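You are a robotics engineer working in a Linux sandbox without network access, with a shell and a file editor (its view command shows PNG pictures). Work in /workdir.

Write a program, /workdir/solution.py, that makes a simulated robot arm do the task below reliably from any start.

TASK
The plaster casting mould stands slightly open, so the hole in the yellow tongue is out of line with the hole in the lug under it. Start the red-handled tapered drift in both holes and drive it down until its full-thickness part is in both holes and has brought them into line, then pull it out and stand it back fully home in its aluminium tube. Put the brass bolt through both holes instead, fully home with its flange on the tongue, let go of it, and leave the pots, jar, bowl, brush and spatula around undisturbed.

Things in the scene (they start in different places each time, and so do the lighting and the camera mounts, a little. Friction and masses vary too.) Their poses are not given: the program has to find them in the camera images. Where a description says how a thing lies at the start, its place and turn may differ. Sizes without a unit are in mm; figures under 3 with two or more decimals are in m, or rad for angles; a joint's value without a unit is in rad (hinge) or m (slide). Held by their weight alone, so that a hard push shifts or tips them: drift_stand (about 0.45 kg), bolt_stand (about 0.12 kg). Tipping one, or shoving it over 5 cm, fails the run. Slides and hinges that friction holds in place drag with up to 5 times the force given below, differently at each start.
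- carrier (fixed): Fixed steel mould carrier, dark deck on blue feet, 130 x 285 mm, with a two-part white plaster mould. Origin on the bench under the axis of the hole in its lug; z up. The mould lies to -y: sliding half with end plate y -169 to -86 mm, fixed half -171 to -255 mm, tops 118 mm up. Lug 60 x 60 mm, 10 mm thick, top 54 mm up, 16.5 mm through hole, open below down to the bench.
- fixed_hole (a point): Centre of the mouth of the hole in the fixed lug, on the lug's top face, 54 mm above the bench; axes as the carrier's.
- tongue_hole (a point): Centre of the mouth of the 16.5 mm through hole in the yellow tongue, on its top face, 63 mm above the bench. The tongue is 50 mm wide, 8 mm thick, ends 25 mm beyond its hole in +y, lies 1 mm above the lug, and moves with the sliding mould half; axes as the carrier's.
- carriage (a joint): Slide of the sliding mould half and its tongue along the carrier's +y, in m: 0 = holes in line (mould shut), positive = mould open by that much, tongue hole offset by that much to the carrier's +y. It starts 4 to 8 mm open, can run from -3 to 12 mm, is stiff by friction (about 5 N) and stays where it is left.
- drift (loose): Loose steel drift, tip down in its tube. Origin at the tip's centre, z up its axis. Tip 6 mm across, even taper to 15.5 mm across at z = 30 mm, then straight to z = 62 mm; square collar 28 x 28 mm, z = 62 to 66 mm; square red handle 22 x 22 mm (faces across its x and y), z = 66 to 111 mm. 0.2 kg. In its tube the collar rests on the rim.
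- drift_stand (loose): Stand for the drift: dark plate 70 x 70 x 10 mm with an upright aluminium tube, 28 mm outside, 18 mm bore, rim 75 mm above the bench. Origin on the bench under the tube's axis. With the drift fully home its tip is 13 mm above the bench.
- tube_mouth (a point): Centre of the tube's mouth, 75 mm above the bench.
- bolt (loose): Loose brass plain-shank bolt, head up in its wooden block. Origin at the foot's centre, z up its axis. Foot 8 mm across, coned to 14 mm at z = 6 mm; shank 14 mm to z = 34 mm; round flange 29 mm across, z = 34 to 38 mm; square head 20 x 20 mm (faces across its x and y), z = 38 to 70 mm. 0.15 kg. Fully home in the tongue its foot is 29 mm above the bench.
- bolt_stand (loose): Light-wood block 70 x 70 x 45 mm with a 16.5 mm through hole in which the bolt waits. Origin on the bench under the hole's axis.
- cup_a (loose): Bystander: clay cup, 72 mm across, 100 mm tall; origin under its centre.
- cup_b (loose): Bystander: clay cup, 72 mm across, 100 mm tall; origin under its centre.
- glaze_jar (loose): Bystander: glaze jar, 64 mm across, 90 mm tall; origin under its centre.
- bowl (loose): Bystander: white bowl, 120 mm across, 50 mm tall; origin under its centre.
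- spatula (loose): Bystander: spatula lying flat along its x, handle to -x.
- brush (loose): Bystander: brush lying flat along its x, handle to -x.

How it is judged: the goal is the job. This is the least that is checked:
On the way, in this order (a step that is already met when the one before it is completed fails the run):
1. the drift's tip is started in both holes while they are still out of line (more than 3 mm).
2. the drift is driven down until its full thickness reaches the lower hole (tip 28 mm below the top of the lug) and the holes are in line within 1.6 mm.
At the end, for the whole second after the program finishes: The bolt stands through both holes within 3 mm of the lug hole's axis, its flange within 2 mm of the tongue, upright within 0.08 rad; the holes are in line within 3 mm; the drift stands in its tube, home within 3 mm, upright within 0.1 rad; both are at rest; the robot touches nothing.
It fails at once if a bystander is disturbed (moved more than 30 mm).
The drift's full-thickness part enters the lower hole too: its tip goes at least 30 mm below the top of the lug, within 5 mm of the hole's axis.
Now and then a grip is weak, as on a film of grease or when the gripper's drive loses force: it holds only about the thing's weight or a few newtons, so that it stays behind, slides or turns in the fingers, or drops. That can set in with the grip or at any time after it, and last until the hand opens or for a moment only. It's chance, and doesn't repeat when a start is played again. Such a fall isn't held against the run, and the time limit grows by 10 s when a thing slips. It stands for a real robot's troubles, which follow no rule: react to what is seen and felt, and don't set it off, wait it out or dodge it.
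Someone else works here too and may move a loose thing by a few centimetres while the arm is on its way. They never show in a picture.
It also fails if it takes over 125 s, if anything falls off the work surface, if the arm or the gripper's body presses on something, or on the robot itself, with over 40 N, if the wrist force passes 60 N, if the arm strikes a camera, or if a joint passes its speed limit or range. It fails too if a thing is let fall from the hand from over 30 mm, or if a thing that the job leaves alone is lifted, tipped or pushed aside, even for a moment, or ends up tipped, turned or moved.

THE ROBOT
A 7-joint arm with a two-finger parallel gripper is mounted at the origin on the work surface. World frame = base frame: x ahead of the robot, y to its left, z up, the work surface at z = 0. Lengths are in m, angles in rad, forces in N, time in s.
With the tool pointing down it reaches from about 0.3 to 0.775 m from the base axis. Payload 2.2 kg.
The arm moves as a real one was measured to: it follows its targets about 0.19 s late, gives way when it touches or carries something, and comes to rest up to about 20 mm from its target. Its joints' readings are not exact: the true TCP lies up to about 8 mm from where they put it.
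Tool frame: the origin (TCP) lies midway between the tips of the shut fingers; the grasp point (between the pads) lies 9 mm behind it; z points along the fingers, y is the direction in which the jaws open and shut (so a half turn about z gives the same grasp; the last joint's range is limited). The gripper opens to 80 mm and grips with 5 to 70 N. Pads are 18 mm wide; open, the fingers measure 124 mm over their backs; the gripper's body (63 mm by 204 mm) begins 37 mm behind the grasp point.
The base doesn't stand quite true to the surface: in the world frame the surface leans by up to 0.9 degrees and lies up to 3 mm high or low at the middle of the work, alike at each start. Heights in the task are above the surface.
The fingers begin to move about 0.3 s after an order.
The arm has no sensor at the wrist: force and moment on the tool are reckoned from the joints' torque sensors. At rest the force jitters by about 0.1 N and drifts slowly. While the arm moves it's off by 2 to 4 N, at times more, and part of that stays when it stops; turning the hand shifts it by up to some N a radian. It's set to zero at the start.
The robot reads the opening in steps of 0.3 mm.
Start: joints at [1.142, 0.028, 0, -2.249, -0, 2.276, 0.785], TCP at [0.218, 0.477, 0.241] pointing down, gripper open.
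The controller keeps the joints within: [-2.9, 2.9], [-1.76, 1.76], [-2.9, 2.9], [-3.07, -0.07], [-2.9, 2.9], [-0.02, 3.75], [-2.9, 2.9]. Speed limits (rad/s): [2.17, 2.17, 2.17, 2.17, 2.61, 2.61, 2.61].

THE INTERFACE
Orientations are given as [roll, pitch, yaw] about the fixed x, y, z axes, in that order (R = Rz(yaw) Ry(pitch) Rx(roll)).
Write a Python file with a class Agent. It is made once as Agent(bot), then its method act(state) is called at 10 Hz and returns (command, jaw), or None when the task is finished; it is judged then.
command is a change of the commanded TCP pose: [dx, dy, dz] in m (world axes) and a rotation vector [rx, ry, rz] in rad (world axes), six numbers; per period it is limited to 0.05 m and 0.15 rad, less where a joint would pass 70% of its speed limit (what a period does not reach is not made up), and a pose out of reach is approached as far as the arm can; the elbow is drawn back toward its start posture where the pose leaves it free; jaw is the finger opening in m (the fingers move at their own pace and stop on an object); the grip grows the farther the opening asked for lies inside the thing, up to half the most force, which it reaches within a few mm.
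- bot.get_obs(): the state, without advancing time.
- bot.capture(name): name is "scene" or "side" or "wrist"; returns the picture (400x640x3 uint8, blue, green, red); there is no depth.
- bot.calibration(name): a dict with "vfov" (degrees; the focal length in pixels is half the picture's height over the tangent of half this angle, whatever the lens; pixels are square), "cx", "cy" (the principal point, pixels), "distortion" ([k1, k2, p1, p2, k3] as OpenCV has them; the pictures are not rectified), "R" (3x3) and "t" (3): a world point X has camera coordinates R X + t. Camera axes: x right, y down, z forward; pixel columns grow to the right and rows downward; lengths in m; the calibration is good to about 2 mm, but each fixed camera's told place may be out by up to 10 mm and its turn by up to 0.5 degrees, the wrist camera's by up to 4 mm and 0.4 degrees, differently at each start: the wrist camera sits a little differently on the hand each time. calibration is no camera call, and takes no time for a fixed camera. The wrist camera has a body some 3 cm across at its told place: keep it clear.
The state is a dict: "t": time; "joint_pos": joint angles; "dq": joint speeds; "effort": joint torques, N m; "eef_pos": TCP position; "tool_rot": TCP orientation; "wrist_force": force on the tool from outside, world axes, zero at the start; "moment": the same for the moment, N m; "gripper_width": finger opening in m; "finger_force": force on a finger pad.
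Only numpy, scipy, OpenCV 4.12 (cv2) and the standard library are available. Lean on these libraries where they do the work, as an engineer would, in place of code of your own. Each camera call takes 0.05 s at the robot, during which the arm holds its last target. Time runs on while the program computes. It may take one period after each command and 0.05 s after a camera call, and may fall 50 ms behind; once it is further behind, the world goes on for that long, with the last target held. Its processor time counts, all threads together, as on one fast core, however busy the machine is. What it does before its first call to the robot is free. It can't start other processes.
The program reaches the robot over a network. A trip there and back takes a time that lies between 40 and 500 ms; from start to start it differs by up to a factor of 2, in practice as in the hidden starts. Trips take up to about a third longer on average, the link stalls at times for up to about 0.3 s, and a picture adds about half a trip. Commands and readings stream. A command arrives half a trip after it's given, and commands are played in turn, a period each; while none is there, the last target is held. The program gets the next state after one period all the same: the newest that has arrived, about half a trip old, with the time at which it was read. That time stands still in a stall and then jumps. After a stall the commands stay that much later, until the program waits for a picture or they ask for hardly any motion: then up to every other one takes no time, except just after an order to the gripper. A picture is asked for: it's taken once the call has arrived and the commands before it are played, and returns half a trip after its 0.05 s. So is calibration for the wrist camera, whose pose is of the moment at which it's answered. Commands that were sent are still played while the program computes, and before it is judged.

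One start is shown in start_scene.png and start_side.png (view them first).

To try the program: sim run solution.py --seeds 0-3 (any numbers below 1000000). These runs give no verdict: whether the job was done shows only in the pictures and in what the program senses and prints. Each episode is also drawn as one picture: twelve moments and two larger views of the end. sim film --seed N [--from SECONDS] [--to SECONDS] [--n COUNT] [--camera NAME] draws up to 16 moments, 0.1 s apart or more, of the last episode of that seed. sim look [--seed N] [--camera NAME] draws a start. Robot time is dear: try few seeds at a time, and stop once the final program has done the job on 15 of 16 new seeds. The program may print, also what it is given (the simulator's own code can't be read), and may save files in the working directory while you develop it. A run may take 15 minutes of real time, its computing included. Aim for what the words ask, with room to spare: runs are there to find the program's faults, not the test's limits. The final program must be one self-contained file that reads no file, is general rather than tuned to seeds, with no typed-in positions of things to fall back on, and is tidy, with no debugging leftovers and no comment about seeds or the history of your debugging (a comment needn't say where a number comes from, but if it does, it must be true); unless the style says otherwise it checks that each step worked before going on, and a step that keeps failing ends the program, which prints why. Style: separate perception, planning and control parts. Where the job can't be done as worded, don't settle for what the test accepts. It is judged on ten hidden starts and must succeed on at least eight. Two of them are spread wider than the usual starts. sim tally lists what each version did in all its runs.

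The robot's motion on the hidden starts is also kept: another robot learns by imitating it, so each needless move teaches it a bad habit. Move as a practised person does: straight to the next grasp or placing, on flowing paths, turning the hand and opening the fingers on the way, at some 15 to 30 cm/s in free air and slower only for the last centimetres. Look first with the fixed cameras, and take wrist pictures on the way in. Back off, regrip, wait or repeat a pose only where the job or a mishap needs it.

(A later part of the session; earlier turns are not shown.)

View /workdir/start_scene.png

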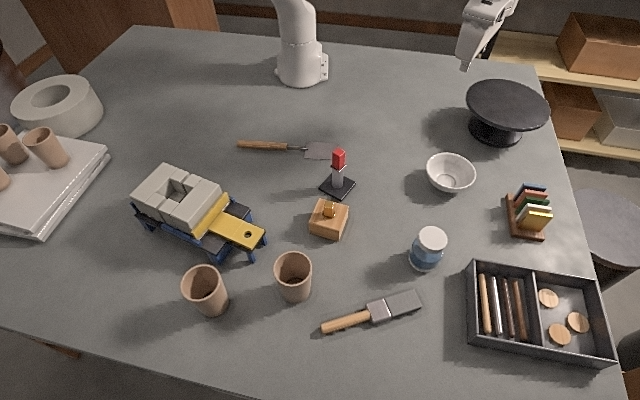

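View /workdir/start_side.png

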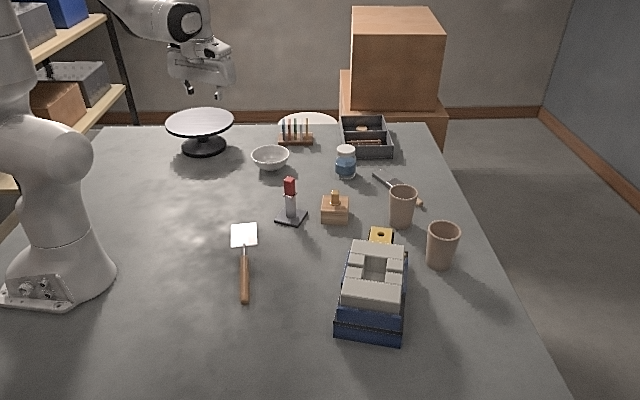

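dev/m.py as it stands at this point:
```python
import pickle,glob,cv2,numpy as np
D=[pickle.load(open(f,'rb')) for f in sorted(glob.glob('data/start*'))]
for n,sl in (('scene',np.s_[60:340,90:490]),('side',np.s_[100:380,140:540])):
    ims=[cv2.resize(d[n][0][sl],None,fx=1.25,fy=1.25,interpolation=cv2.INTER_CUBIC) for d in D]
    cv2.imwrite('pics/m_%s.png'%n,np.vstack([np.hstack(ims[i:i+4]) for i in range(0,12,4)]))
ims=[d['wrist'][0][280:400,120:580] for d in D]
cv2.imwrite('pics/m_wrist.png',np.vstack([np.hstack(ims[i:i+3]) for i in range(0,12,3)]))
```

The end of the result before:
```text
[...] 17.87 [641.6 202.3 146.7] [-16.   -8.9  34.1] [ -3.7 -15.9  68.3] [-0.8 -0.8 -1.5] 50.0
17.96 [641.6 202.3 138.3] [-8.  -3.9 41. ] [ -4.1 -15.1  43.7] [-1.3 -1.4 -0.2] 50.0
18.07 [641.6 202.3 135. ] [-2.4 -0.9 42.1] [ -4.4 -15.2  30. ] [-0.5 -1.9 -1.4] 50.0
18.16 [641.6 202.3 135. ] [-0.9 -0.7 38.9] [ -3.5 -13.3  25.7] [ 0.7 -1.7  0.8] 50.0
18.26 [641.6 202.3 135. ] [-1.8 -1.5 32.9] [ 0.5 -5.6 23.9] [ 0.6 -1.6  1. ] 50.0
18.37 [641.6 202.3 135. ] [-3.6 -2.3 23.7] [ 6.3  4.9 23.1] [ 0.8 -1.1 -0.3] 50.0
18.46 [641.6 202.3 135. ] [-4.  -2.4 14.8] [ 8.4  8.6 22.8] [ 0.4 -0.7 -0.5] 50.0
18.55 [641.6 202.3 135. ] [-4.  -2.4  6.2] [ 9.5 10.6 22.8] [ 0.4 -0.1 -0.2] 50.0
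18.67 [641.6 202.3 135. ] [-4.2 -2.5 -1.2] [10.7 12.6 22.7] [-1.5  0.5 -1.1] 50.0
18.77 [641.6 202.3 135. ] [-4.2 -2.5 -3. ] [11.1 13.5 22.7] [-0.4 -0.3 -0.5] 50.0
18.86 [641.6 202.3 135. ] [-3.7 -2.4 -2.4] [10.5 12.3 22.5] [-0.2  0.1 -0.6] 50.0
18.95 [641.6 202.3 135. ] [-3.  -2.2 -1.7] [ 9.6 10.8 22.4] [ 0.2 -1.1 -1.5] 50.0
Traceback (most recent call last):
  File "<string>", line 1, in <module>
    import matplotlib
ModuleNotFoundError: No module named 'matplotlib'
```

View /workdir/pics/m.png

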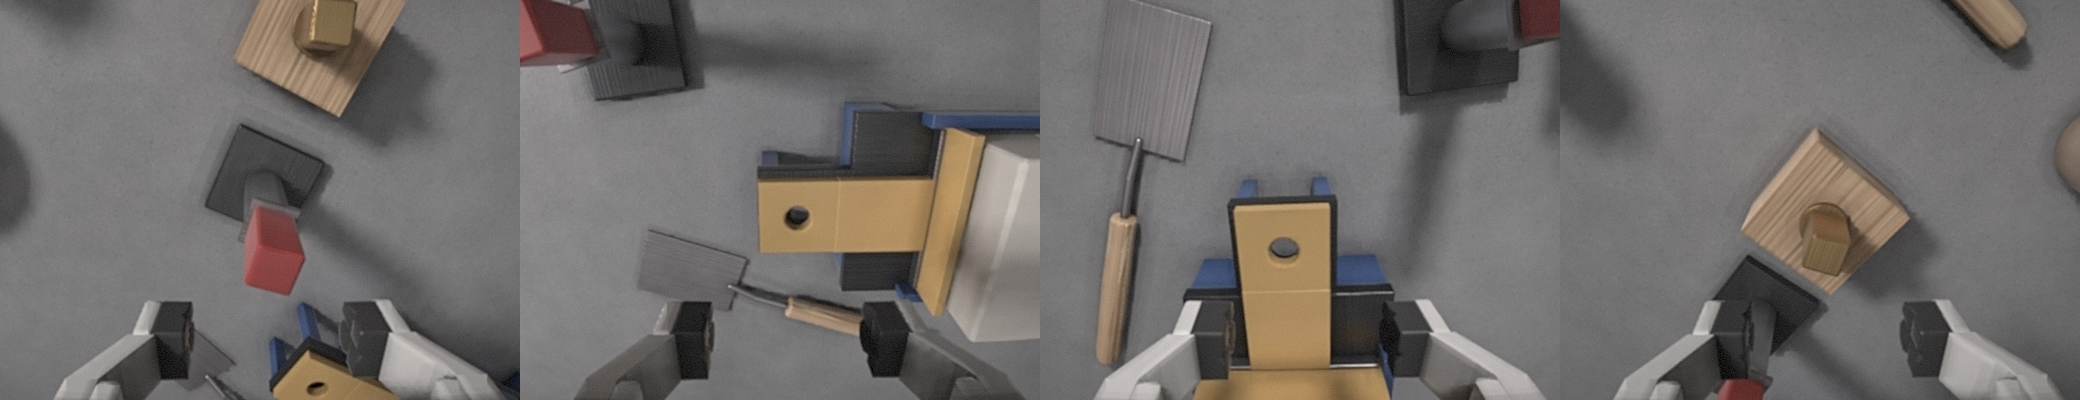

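```bash
cd /workdir; cat > dev/m4.py <<'E'
import pickle,glob,cv2,numpy as np
d=pickle.load(open('data/p1_00.pk','rb'))
P=d['pics']
z=lambda im,x,y,w=170:cv2.resize(im[y:y+w,x:x+w],(680,680),interpolation=cv2.INTER_CUBIC)
a=np.hstack([z(P[1][1],260,125),z(P[2][1],290,130),z(P[3][1],240,160)])
b=np.hstack([z(P[4][1],260,125),z(P[0][1],130,280,120),z(P[0][1],440,280,120)])
cv2.imwrite('pics/m.png',np.vstack([a,b]))
from scipy.spatial.transform import Rotation as R
np.set_printoptions(precision=5,suppress=True)
for n,im,a,b,c,e in P:
    Rt=R.from_euler('xyz',e['tool_rot']).as_matrix(); o=-c['R'].T@c['t']
    print(n,a['t'],b['t'],e['t'],Rt.T@(o-e['eef_pos']),R.from_matrix(Rt.T@c['R'].T).as_euler('xyz'))
E
python3 dev/m4.py
```

View /workdir/pics/m.png

```text
start 0.375 0.8833 1.2 [ 0.07728 -0.00741 -0.09276] [-0.35905  0.00044  1.57117]
drift 4.1833 4.7417 5.0583 [ 0.07728 -0.0074  -0.09276] [-0.35904  0.00045  1.57118]
tongue 11.3583 11.9 12.225 [ 0.07727 -0.00741 -0.09277] [-0.35904  0.00044  1.57114]
tongue2 14.6167 15.1417 15.4667 [ 0.07728 -0.0074  -0.09276] [-0.35905  0.00044  1.57118]
bolt 18.95 19.4833 19.8167 [ 0.07728 -0.00741 -0.09277] [-0.35904  0.00044  1.57115]
```

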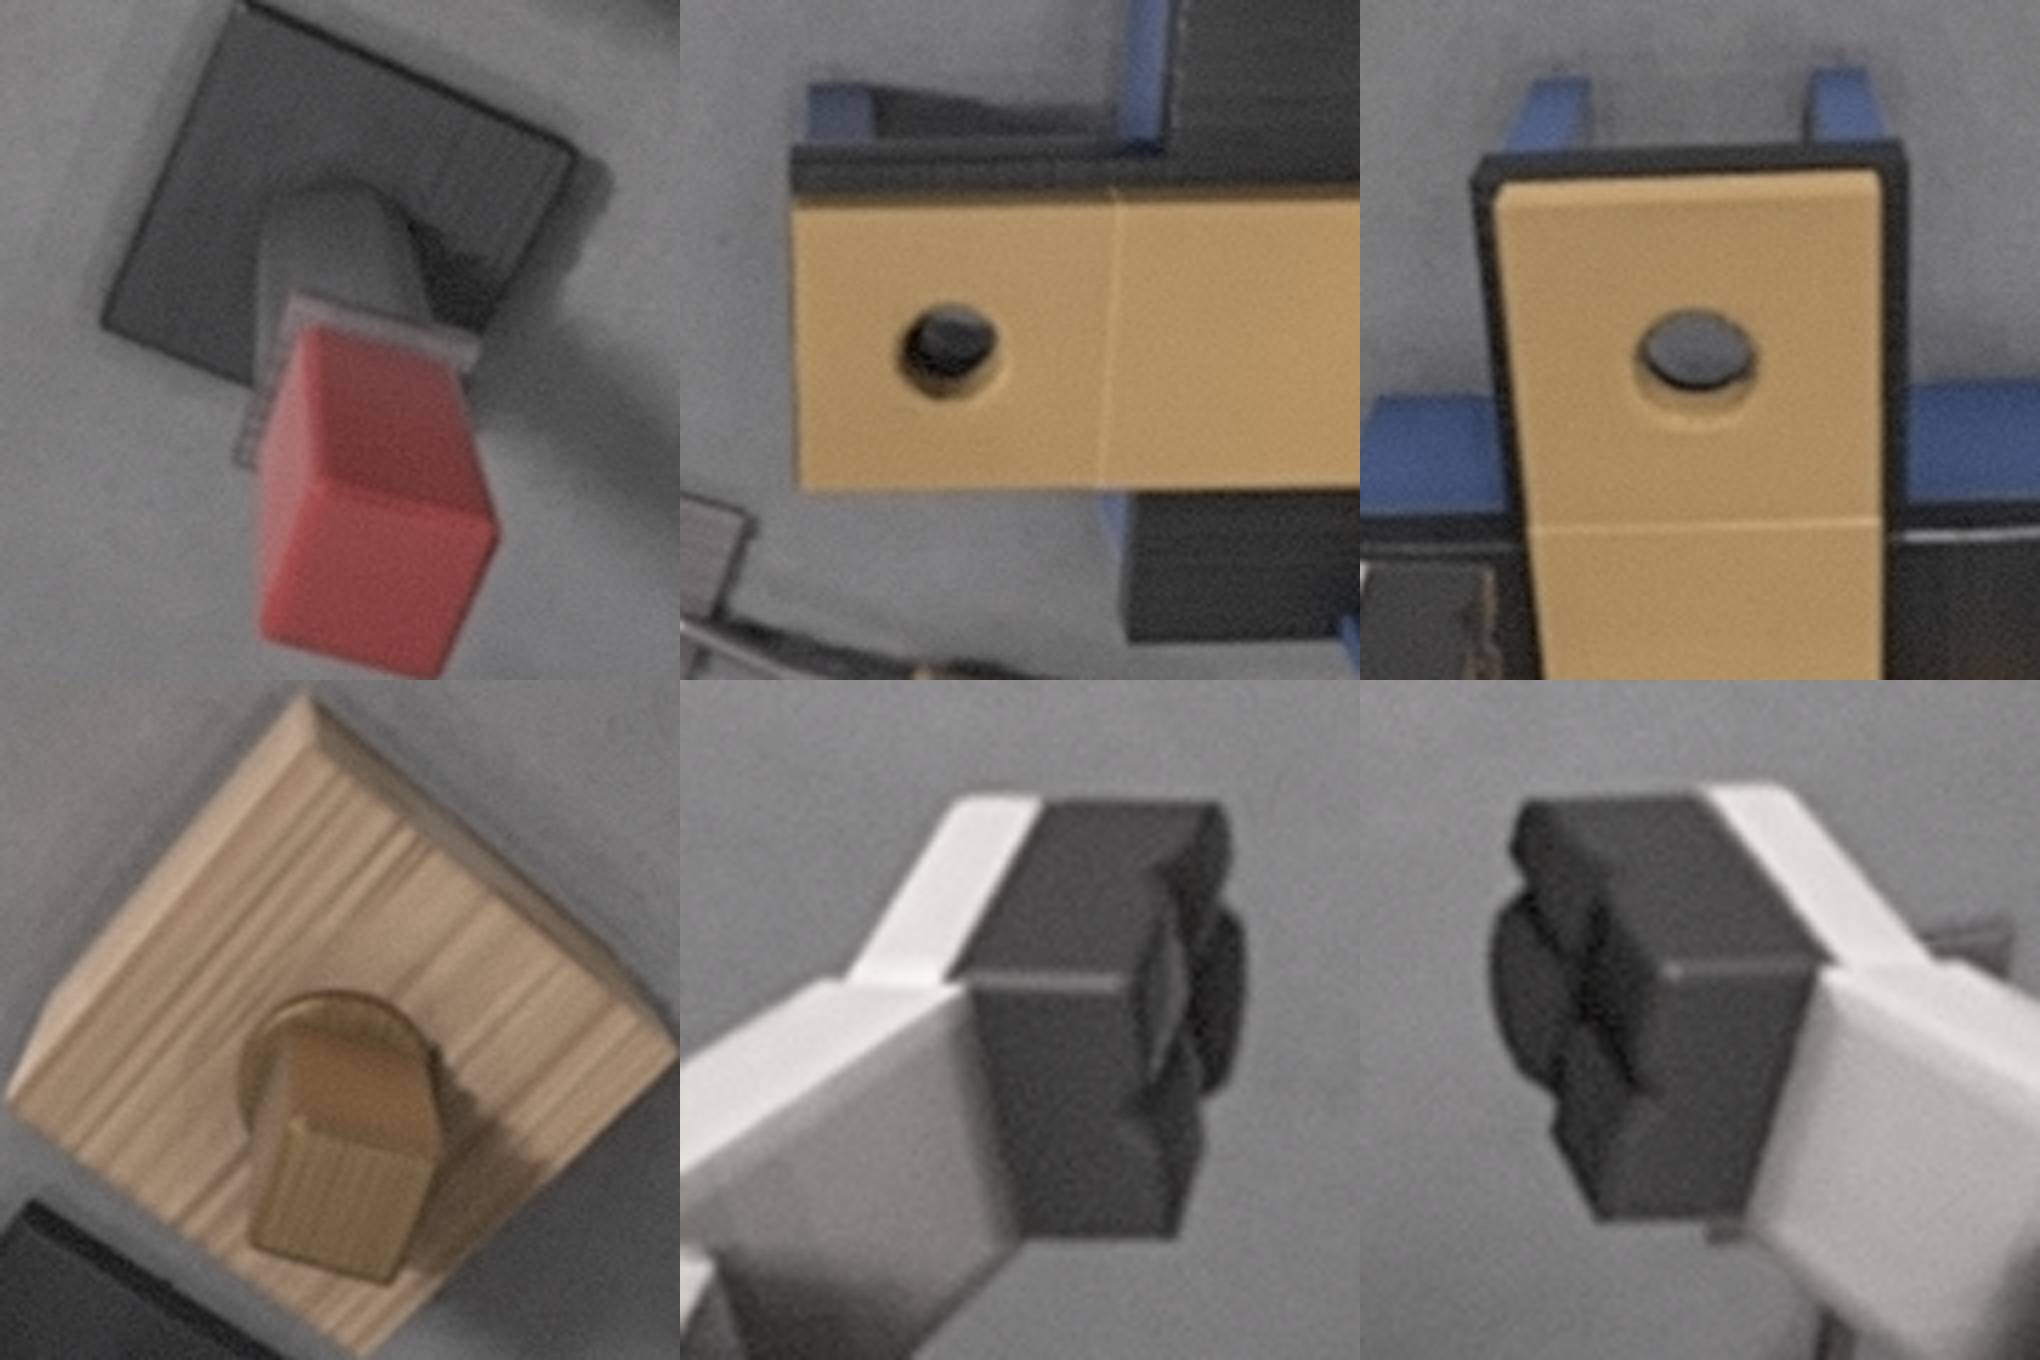

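```bash
cd /workdir; cat > dev/perc.py <<'E'
import itertools
from typing import NamedTuple

import cv2
import numpy as np
from scipy.spatial.transform import Rotation

cv2.setNumThreads(1)

MM = 1e-3
UP = np.array([0.0, 0.0, 1.0])


# ---------------------------------------------------------------- geometry

def pose(position=(0, 0, 0), rotvec=(0, 0, 0)):
    """4x4 rigid transform."""
    T = np.eye(4)
    T[:3, :3] = cv2.Rodrigues(np.array(rotvec, float))[0]
    T[:3, 3] = position
    return T


def upright(position, yaw):
    return pose(position, (0, 0, yaw))


def shifted(T, offset):
    """T moved by an offset given in its parent's axes."""
    return pose(offset) @ T


def apply(T, points):
    return np.asarray(points) @ T[:3, :3].T + T[:3, 3]


def inv(T):
    return np.linalg.inv(T)


def rotvec_of(R):
    return Rotation.from_matrix(R[:3, :3]).as_rotvec()


def yaw_of(T):
    return np.arctan2(T[1, 0], T[0, 0])


def wrap(angle, period=2 * np.pi):
    return (angle + period / 2) % period - period / 2


def unit(v):
    return v / np.maximum(np.linalg.norm(v, axis=-1, keepdims=True), 1e-12)


# ---------------------------------------------------------------- perception: shapes

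EDGE_STEP = 2 * MM


def along(a, b):
    """Points and directions spread over the segment a-b, clear of its ends."""
    count = int(np.clip(np.linalg.norm(b - a) / EDGE_STEP, 2, 24))
    share = (np.arange(count) + 1) / (count + 1)
    return a + np.outer(share, b - a), np.tile(unit(b - a), (count, 1))


def circle(z, radius, count=32):
    angle = np.arange(count) * 2 * np.pi / count
    c, s = np.cos(angle), np.sin(angle)
    return np.c_[radius * c, radius * s, np.full(count, z)], np.c_[-s, c, np.zeros(count)]


class Box:
    """Box with slightly rounded edges, given in mm."""

    def __init__(self, low, high, bevel=0.5):
        self.low, self.high, self.bevel = np.array(low) * MM, np.array(high) * MM, bevel * MM
        self.corners = np.array(list(itertools.product(*zip(self.low, self.high))))
        self.normals = np.vstack([np.eye(3), -np.eye(3)])
        self.offsets = np.r_[self.high, -self.low]

    def edges(self, eye):
        facing = self.normals @ eye > self.offsets
        for i, j in itertools.combinations(range(6), 2):
            if j - i == 3 or not (facing[i] or facing[j]):
                continue
            axis = 3 - i % 3 - j % 3
            run = self.normals[axis]
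            core = sum(self.normals[k] * (self.offsets[k] - self.bevel) for k in (i, j))
            a, b = core + run * self.low[axis], core + run * self.high[axis]
            out = unit(self.normals[i] + self.normals[j])
            if facing[i] != facing[j]:
                grazing = unit(np.cross(run, eye - a))
                out = grazing * np.sign(grazing @ out)
            points, directions = along(a + self.bevel * out, b + self.bevel * out)
            yield points, directions, points


def square(width, bottom, top, bevel=0.5):
    return Box((-width / 2, -width / 2, bottom), (width / 2, width / 2, top), bevel)


class Round:
    """Cylinder or taper about the z axis, given in mm."""

    def __init__(self, bottom, top, across, across_top=None, rims=(0, 1)):
        self.z = np.array([bottom, top]) * MM
        self.r = np.array([across, across_top or across]) * MM / 2
        self.rims = rims
        self.slope = np.diff(self.r)[0] / np.diff(self.z)[0]
        self.corners = np.vstack([circle(z, r, 16)[0] for z, r in zip(self.z, self.r)])
        sides = circle(-self.slope, 1, 16)[0]
        self.normals = np.vstack([sides, UP, -UP])
        self.offsets = np.r_[np.full(16, self.r[0] - self.slope * self.z[0]), self.z[1], -self.z[0]]

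    def edges(self, eye):
        for k in self.rims:
            points, directions = circle(self.z[k], self.r[k], 32 if self.r[k] > 6 * MM else 12)
            yield points, directions, points
        cosine = (self.r[0] + self.slope * (eye[2] - self.z[0])) / np.hypot(*eye[:2])
        if abs(cosine) < 1:
            for angle in np.arctan2(eye[1], eye[0]) + np.arccos(cosine) * np.array([-1, 1]):
                ends = np.c_[self.r * np.cos(angle), self.r * np.sin(angle), self.z]
                points, directions = along(*ends)
                yield points, directions, points


class Bore:
    """Round hole about the z axis through another part, given in mm."""

    corners = np.zeros((0, 3))
    normals = None

    def __init__(self, bottom, top, across):
        self.bottom, self.top, self.radius = bottom * MM, top * MM, across * MM / 2

    def edges(self, eye):
        points, directions = circle(self.top, self.radius)
        yield points, directions, points
        points, directions = circle(self.bottom, self.radius)
        exits = points + (eye - points) * (self.top - self.bottom) / (eye[2] - self.bottom)
        seen = np.hypot(*exits[:, :2].T) < self.radius - MM
        yield points[seen], directions[seen], exits[seen]


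def hidden(parts, points, eye):
    """Which points lie behind one of the convex parts, seen from the eye."""
    result = np.zeros(len(points), bool)
    start = points + unit(eye - points) * 2 * MM
    for part in parts:
        if part.normals is None:
            continue
        gap = part.offsets - 0.2 * MM - start @ part.normals.T
        rate = (eye - start) @ part.normals.T + 1e-12
        share = gap / rate
        enter = np.where(rate < 0, share, 0).max(axis=1)
        leave = np.where(rate > 0, share, 1).min(axis=1)
        result |= np.maximum(enter, 0) < np.minimum(leave, 1)
    return result


HANDLE = [square(22, 66, 111, 1.0)]
DRIFT = HANDLE + [square(28, 62, 66), Round(30, 62, 15.5, rims=()), Round(0, 30, 6, 15.5, rims=(0,))]
PLATE = [square(70, 0, 10)]
STAND = PLATE + [Round(10, 75, 28), Bore(10, 75, 18)]
HEAD = [square(20, 38, 70), Round(34, 38, 29)]
BOLT = HEAD + [Round(6, 34, 14, rims=()), Round(0, 6, 8, 14, rims=(0,))]
BLOCK = [square(70, 0, 45)]
TONGUE = [Box((-25, -80, 55), (25, 25, 63)), Bore(55, 63, 16.5)]
END_PLATE = [Box((-50, -86, 55), (50, -80, 100))]
LUG = [square(60, 44, 54)]


# ---------------------------------------------------------------- perception: pictures

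class View:
    """One rectified picture and where it was taken from."""

    def __init__(self, picture, lens, camera):
        focal = picture.shape[0] / 2 / np.tan(np.radians(lens["vfov"]) / 2)
        self.focal, self.centre = focal, np.array([lens["cx"], lens["cy"]])
        K = np.array([[focal, 0, lens["cx"]], [0, focal, lens["cy"]], [0, 0, 1]])
        self.size = np.array(picture.shape[1::-1])
        maps = cv2.initUndistortRectifyMap(K, np.array(lens["distortion"]), None, K, tuple(self.size), cv2.CV_32FC1)
        image = cv2.remap(picture, *maps, cv2.INTER_LINEAR, borderMode=cv2.BORDER_REPLICATE).astype(np.float32)
        samples = image[::6, ::6].reshape(-1, 3)
        greys = samples[np.ptp(samples, axis=1) < 0.25 * samples.max(axis=1)]
        self.image = image * (0.45 / np.median(greys, axis=0)).astype(np.float32)
        self.camera = camera
        self.blockers = []
        self._hsv = self._grain = None

    @property
    def eye(self):
        return self.camera[:3, 3]

    def project(self, points):
        local = (points - self.eye) @ self.camera[:3, :3]
        return local[..., :2] / np.maximum(local[..., 2:], 0.01) * self.focal + self.centre

    def at_height(self, pixels, z):
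        flat = (np.asarray(pixels, float) - self.centre) / self.focal
        ray = np.concatenate([flat, np.ones_like(flat[..., :1])], axis=-1) @ self.camera[:3, :3].T
        return self.eye + ray * (z - self.eye[2]) / ray[..., 2:]

    def colour(self, hues, saturation):
        """Mask of the pixels within a range of hue (degrees, red = 0) and above a saturation."""
        if self._hsv is None:
            self._hsv = cv2.cvtColor(cv2.blur(self.image, (3, 3)), cv2.COLOR_BGR2HSV)
            self._hsv[..., 0] -= 360 * (self._hsv[..., 0] > 300)
        return cv2.inRange(self._hsv, (hues[0], saturation, 0.08), (hues[1], 2, 9)) // 255

    def grain(self):
        """Edge direction at each pixel, as a doubled-angle vector that saturates at length 1."""
        if self._grain is None:
            smooth = cv2.GaussianBlur(self.image, (0, 0), 0.8)
            gx, gy = (cv2.Sobel(smooth, -1, *order, scale=1 / 8) for order in ((1, 0), (0, 1)))
            xx, yy, xy = (cv2.transform(a * b, np.full((1, 3), 1 / 3)) for a, b in ((gx, gx), (gy, gy), (gx, gy)))
            norm = xx + yy + 0.012 ** 2
            self._grain = cv2.merge([(xx - yy) / norm, 2 * xy / norm])
        return self._grain

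    def outline(self, parts, T):
        """Visible edge points of the parts at pose T and the edges' directions, in the parts' frame."""
        eye = apply(inv(T), self.eye)
        points, directions, exits = map(np.vstack, zip(*(e for part in parts for e in part.edges(eye))))
        seen = ~hidden(parts, exits, eye)
        for other, place in self.blockers:
            seen &= ~hidden(other, apply(inv(place) @ T, exits), apply(inv(place), self.eye))
        pixels = self.project(apply(T, points))
        seen &= np.all((pixels > 6) & (pixels < self.size - 6), axis=1)
        return points[seen], directions[seen]

    def trace(self, T, points, directions):
        """Pixels of edge points and the edges' normals in the picture."""
        pixels = self.project(apply(T, points))
        run = unit(self.project(apply(T, points + directions * 1e-4)) - pixels)
        return pixels, run[:, ::-1] * (-1, 1)

    def silhouette(self, parts, T):
        return [cv2.convexHull(self.project(apply(T, part.corners)).astype(np.float32))[:, 0]
                for part in parts if len(part.corners)]


def sample(image, pixels):
    return cv2.remap(image, pixels.astype(np.float32), None, cv2.INTER_LINEAR, borderMode=cv2.BORDER_REPLICATE)


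def doubled(normals):
    return np.c_[normals[:, 0] ** 2 - normals[:, 1] ** 2, 2 * normals[:, 0] * normals[:, 1]]


def fill(canvas, polygons, value):
    for polygon in polygons:
        cv2.fillConvexPoly(canvas, np.round(polygon * 16).astype(np.int32), value, shift=4)


class Fit(NamedTuple):
    pose: np.ndarray
    support: float


def search(view, parts, poses, reach, mask=None, coloured=None):
    """Slide each pose's outline over the picture, up to reach (m); returns the best match.

    With a mask, the silhouette of the coloured parts is matched against it as well.
    """
    anchor = np.vstack([part.corners for part in parts]).mean(axis=0)
    pixel = np.linalg.norm(apply(poses[0], anchor) - view.eye) / view.focal
    scale = 0.5 if pixel < 1.2 * MM else 1.0
    slide, border = int(reach / pixel * scale) + 1, 8
    layers = [cv2.GaussianBlur(cv2.resize(view.grain(), None, fx=scale, fy=scale, interpolation=cv2.INTER_AREA), (0, 0), 0.8)]
    if mask is not None:
        signed = mask.astype(np.float32) * 2 - 1
        for other, place in view.blockers:
            fill(signed, view.silhouette(other, place), 0)
        layers.append(cv2.resize(signed, None, fx=scale, fy=scale, interpolation=cv2.INTER_AREA))
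    field = np.dstack(layers)

    def shrink(pixels):
        return (pixels + 0.5) * scale - 0.5

    best = Fit(poses[0], -1.0)
    for T in poses:
        points, directions = view.outline(parts, T)
        if len(points) < 12:
            continue
        pixels, normals = view.trace(T, points, directions)
        pixels = np.round(shrink(pixels)).astype(int)
        low = pixels.min(axis=0) - border
        size = pixels.max(axis=0) + border - low
        template = np.zeros((size[1], size[0], field.shape[2]), np.float32)
        np.add.at(template[..., :2], tuple((pixels - low).T[::-1]), doubled(normals) / len(pixels))
        if mask is not None:
            inside = np.zeros(size[::-1], np.uint8)
            fill(inside, [shrink(p) - low for p in view.silhouette(coloured or parts, T)], 1)
            around = cv2.dilate(inside, np.ones((9, 9), np.uint8)) - inside
            template[..., 2] = (inside / max(inside.sum(), 1) - around / max(around.sum(), 1)) / 2
        window = cv2.warpAffine(field, np.c_[np.eye(2), slide - low], tuple(size + 2 * slide), flags=cv2.INTER_NEAREST)
        _, score, _, where = cv2.minMaxLoc(cv2.matchTemplate(window, template, cv2.TM_CCORR))
        if score > best.support:
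            middle = apply(T, anchor)
            found = view.at_height(view.project(middle) + (np.array(where) - slide) / scale, middle[2])
            best = Fit(shifted(T, found - middle), score)
    return best


def nearest_edges(view, pixels, normals, span):
    """Offset along each normal of the most plausible image edge, and how clear that edge is (0 to 1)."""
    steps = np.arange(-span - 1.5, span + 1.6, 0.5)
    line = pixels[:, None] + steps[None, :, None] * normals[:, None]
    run = (normals[:, ::-1] * (-1, 1))[:, None]
    profile = sum(sample(view.image, line + k * run) for k in (-1.2, 0, 1.2)) / 3
    slope = np.linalg.norm(profile[:, 3:] - profile[:, :-3], axis=2) / (1.5 * np.sqrt(3))
    offsets = (steps[3:] + steps[:-3])[1:-1] / 2
    left, middle, right = slope[:, :-2], slope[:, 1:-1], slope[:, 2:]
    clarity = middle ** 2 / (middle ** 2 + 0.02 ** 2) * ((middle >= left) & (middle > right))
    pick = np.arange(len(pixels)), np.argmax(clarity * np.exp(-0.5 * (offsets / (0.7 * span)) ** 2), axis=1)
    vertex = 0.25 * (left - right)[pick] / np.minimum((left - 2 * middle + right)[pick], -1e-9)
    return offsets[pick[1]] + np.clip(vertex, -0.25, 0.25), clarity[pick]


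def refine(view, parts, start, spread, prior=None, pivot=(0, 0, 0), spans=(4, 3, 2, 1.5, 1.5)):
    """Fit the parts' edges to the picture.

    spread is the expected deviation from the prior pose, in the parts' own axes: three shifts of
    the pivot and three turns about it. The support is the share of the outline that is confirmed.
    """
    T, prior = start, start if prior is None else prior
    pivot = np.array(pivot, float)
    stiffness = np.diag(1 / np.square(spread))
    support = 0.0
    for turn, span in enumerate(spans):
        if turn in (0, 2):
            points, directions = view.outline(parts, T)
        if len(points) < 6:
            return Fit(T, 0.0)
        pixels, normals = view.trace(T, points, directions)
        offsets, clarity = nearest_edges(view, pixels, normals, span)
        shift = np.stack([np.sum((view.project(apply(T, points + 1e-5 * axis)) - pixels) * normals, axis=1) / 1e-5
                          for axis in np.eye(3)], axis=1)
        jacobian = np.hstack([shift, np.cross(points - pivot, shift)])
        away = inv(prior) @ T
        deviation = np.r_[apply(away, pivot) - pivot, rotvec_of(away)]
        step = np.zeros(6)
        for _ in range(4):
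            misfit = offsets - jacobian @ step
            weights = clarity / (1 + (misfit / (0.35 * span)) ** 2) ** 2
            step = np.linalg.solve(jacobian.T * weights @ jacobian + stiffness,
                                   jacobian.T @ (weights * offsets) - stiffness @ deviation)
        T = T @ pose(pivot + step[:3], step[3:]) @ pose(-pivot)
        support = np.mean((clarity > 0.2) & (np.abs(misfit) < 1))
    return Fit(T, support)


RED, YELLOW, WOOD, BLUE = ((-25, 12), 0.3), ((33, 62), 0.36), ((20, 48), 0.22), ((195, 250), 0.25)


def blobs(view, colour, height, least):
    """Positions, at a height within the arm's reach, of colour patches of at least some area (m^2)."""
    mask = cv2.morphologyEx(view.colour(*colour), cv2.MORPH_OPEN, np.ones((3, 3), np.uint8))
    _, _, stats, centres = cv2.connectedComponentsWithStats(mask)
    places = view.at_height(centres[1:], height)
    areas = stats[1:, cv2.CC_STAT_AREA] * np.sum((places - view.eye) ** 2, axis=1) / view.focal ** 2
    radii = np.hypot(*places[:, :2].T)
    return places[(areas > least) & (radii > 0.22) & (radii < 0.82) & (places[:, 0] > 0.1)]


def turned(T, period, step):
    return [T @ upright((0, 0, 0), yaw) for yaw in np.arange(-period / 2, period / 2, step)]


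def camera_of(calibration):
    T = np.eye(4)
    T[:3, :3], T[:3, 3] = calibration["R"], calibration["t"]
    return inv(T)


def tool_of(state):
    return pose(state["eef_pos"], Rotation.from_euler("xyz", state["tool_rot"]).as_rotvec())
E
cat > dev/viz.py <<'E'
import cv2,numpy as np
def draw(view,items,centre=None,half=80,out=480):
    pts=[]
    for parts,T in items:
        p,d=view.outline(parts,T); pts.append(view.trace(T,p,d)[0])
    if centre is None:
        a=np.vstack(pts); centre=(a.min(0)+a.max(0))/2 if len(a) else np.array([320,200])
    s=out/(2*half); o=np.array(centre)-half
    im=cv2.warpAffine(view.image,np.array([[s,0,-o[0]*s],[0,s,-o[1]*s]]),(out,out),flags=cv2.INTER_CUBIC)
    im=np.clip(im*290,0,255).astype(np.uint8)
    for k,p in enumerate(pts):
        for q in (p-o)*s: cv2.circle(im,tuple(np.round(q*16).astype(int).tolist()),14,[(0,255,0),(255,255,0),(255,0,255),(0,255,255)][k%4],-1,cv2.LINE_AA,4)
    return im
def sheet(ims,n,f='pics/m.png'):
    ims=ims+[ims[0]*0]*(-len(ims)%n)
    cv2.imwrite(f,np.vstack([np.hstack(ims[i:i+n]) for i in range(0,len(ims),n)]))
E
cat > dev/t1.py <<'E'
import pickle,glob,time
from perc import *; from viz import *
np.set_printoptions(precision=3,suppress=True)
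ims=[]
for f in sorted(glob.glob('data/start*')):
    d=pickle.load(open(f,'rb')); im,c=d['scene']; t0=time.time(); v=View(im,c,camera_of(c))
    r=sorted([search(v,HANDLE,turned(upright([*p[:2],.013],0),np.pi/2,.2),.01,v.colour(*RED)) for p in blobs(v,RED,.1,3e-4)],key=lambda f:-f.support)
    y=sorted([search(v,TONGUE+END_PLATE,turned(upright([*p[:2],0],0),np.pi,.13),.08,v.colour(*YELLOW)) for p in blobs(v,YELLOW,.063,2.5e-3)],key=lambda f:-f.support)
    w=sorted([search(v,BLOCK,turned(upright([*p[:2],0],0),np.pi/2,.2),.04,v.colour(*WOOD)) for p in blobs(v,WOOD,.03,3e-3)],key=lambda f:-f.support)
    S=[.01,.01,1e-4,1e-4,1e-4,.3]
    R=refine(v,DRIFT[:2],r[0].pose,S,spans=(2,1.5,1.5));Y=refine(v,TONGUE,y[0].pose,S,spans=(3,2,1.5));W=refine(v,BLOCK,w[0].pose,S,spans=(2,1.5,1.5))
    print(f,'%.2f'%(time.time()-t0),*[np.array([x.support for x in l]) for l in (r,y,w)],*[np.r_[x.pose[:2,3],yaw_of(x.pose),x.support] for x in (R,Y,W)])
    ims+= [draw(v,[(DRIFT[:2],R.pose)],half=22,out=300),draw(v,[(TONGUE+END_PLATE,Y.pose)],half=50,out=300),draw(v,[(BLOCK,W.pose)],half=35,out=300)]
sheet(ims,6)
E
python3 dev/t1.py
```

View /workdir/pics/m.png

```text
data/start_00.pk 0.25 [1.425] [1.175] [1.436 0.953 0.898 0.894 0.824 0.632] [0.549 0.201 0.158 0.938] [ 0.432  0.112 -0.469  0.646] [0.546 0.381 0.085 0.948]
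data/start_01.pk 0.23 [1.482] [1.424] [1.585 0.985 0.948 0.916 0.827] [ 0.588  0.345 -0.045  0.937] [0.608 0.135 0.447 0.825] [ 0.378  0.364 -0.183  0.976]
data/start_02.pk 0.25 [1.464] [1.249] [1.428 0.986 0.908 0.9   0.857 0.619] [ 0.568  0.278 -0.099  0.917] [ 0.482  0.158 -0.404  0.702] [0.449 0.331 0.39  0.938]
data/start_03.pk 0.24 [1.591] [1.329] [1.498 0.951 0.904 0.9   0.84  0.692] [0.536 0.165 0.292 0.923] [0.439 0.043 0.067 0.838] [0.635 0.201 0.158 0.962]
data/start_04.pk 0.25 [1.392] [1.202] [1.439 0.922 0.915 0.892 0.874 0.867] [0.54  0.384 0.657 0.94 ] [ 0.62  -0.055 -0.425  0.874] [0.563 0.265 0.193 0.824]
data/start_05.pk 0.25 [1.468] [1.281] [1.425 0.984 0.962 0.961 0.906 0.742] [ 0.441  0.249 -0.358  0.96 ] [ 0.639  0.046 -0.16   0.734] [ 0.502  0.376 -0.118  0.884]
data/start_06.pk 0.26 [1.399] [1.238] [1.265 0.938 0.937 0.902 0.861 0.773] [ 0.525  0.282 -0.097  0.885] [ 0.648 -0.044 -0.129  0.769] [0.337 0.324 0.033 0.976]
data/start_07.pk 0.26 [1.326] [1.267] [1.247 0.956 0.915 0.905 0.858 0.73 ] [0.495 0.255 0.379 0.876] [ 0.621  0.057 -0.288  0.616] [ 0.375  0.291 -0.094  0.89 ]
data/start_08.pk 0.23 [1.397] [1.342] [1.305 0.9   0.876 0.873 0.866] [ 0.441  0.2   -0.279  0.95 ] [0.521 0.111 0.28  0.859] [ 0.548  0.264 -0.5    0.871]
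data/start_09.pk 0.25 [1.401] [1.302] [1.486 0.977 0.907 0.903 0.902 0.823] [ 0.549  0.187 -0.191  0.9  ] [0.486 0.09  0.274 0.919] [ 0.526  0.341 -0.143  0.976]
data/start_10.pk 0.23 [1.338] [1.197] [1.442 0.929 0.926 0.79  0.762] [0.416 0.303 0.104 0.899] [ 0.651  0.103 -0.268  0.744] [ 0.651  0.207 -0.307  0.957]
data/start_11.pk 0.24 [1.493] [1.212] [1.448 0.926 0.893 0.889 0.885 0.883] [0.511 0.173 0.327 0.913] [ 0.536 -0.061 -0.371  0.722] [0.488 0.323 0.317 0.929]
```

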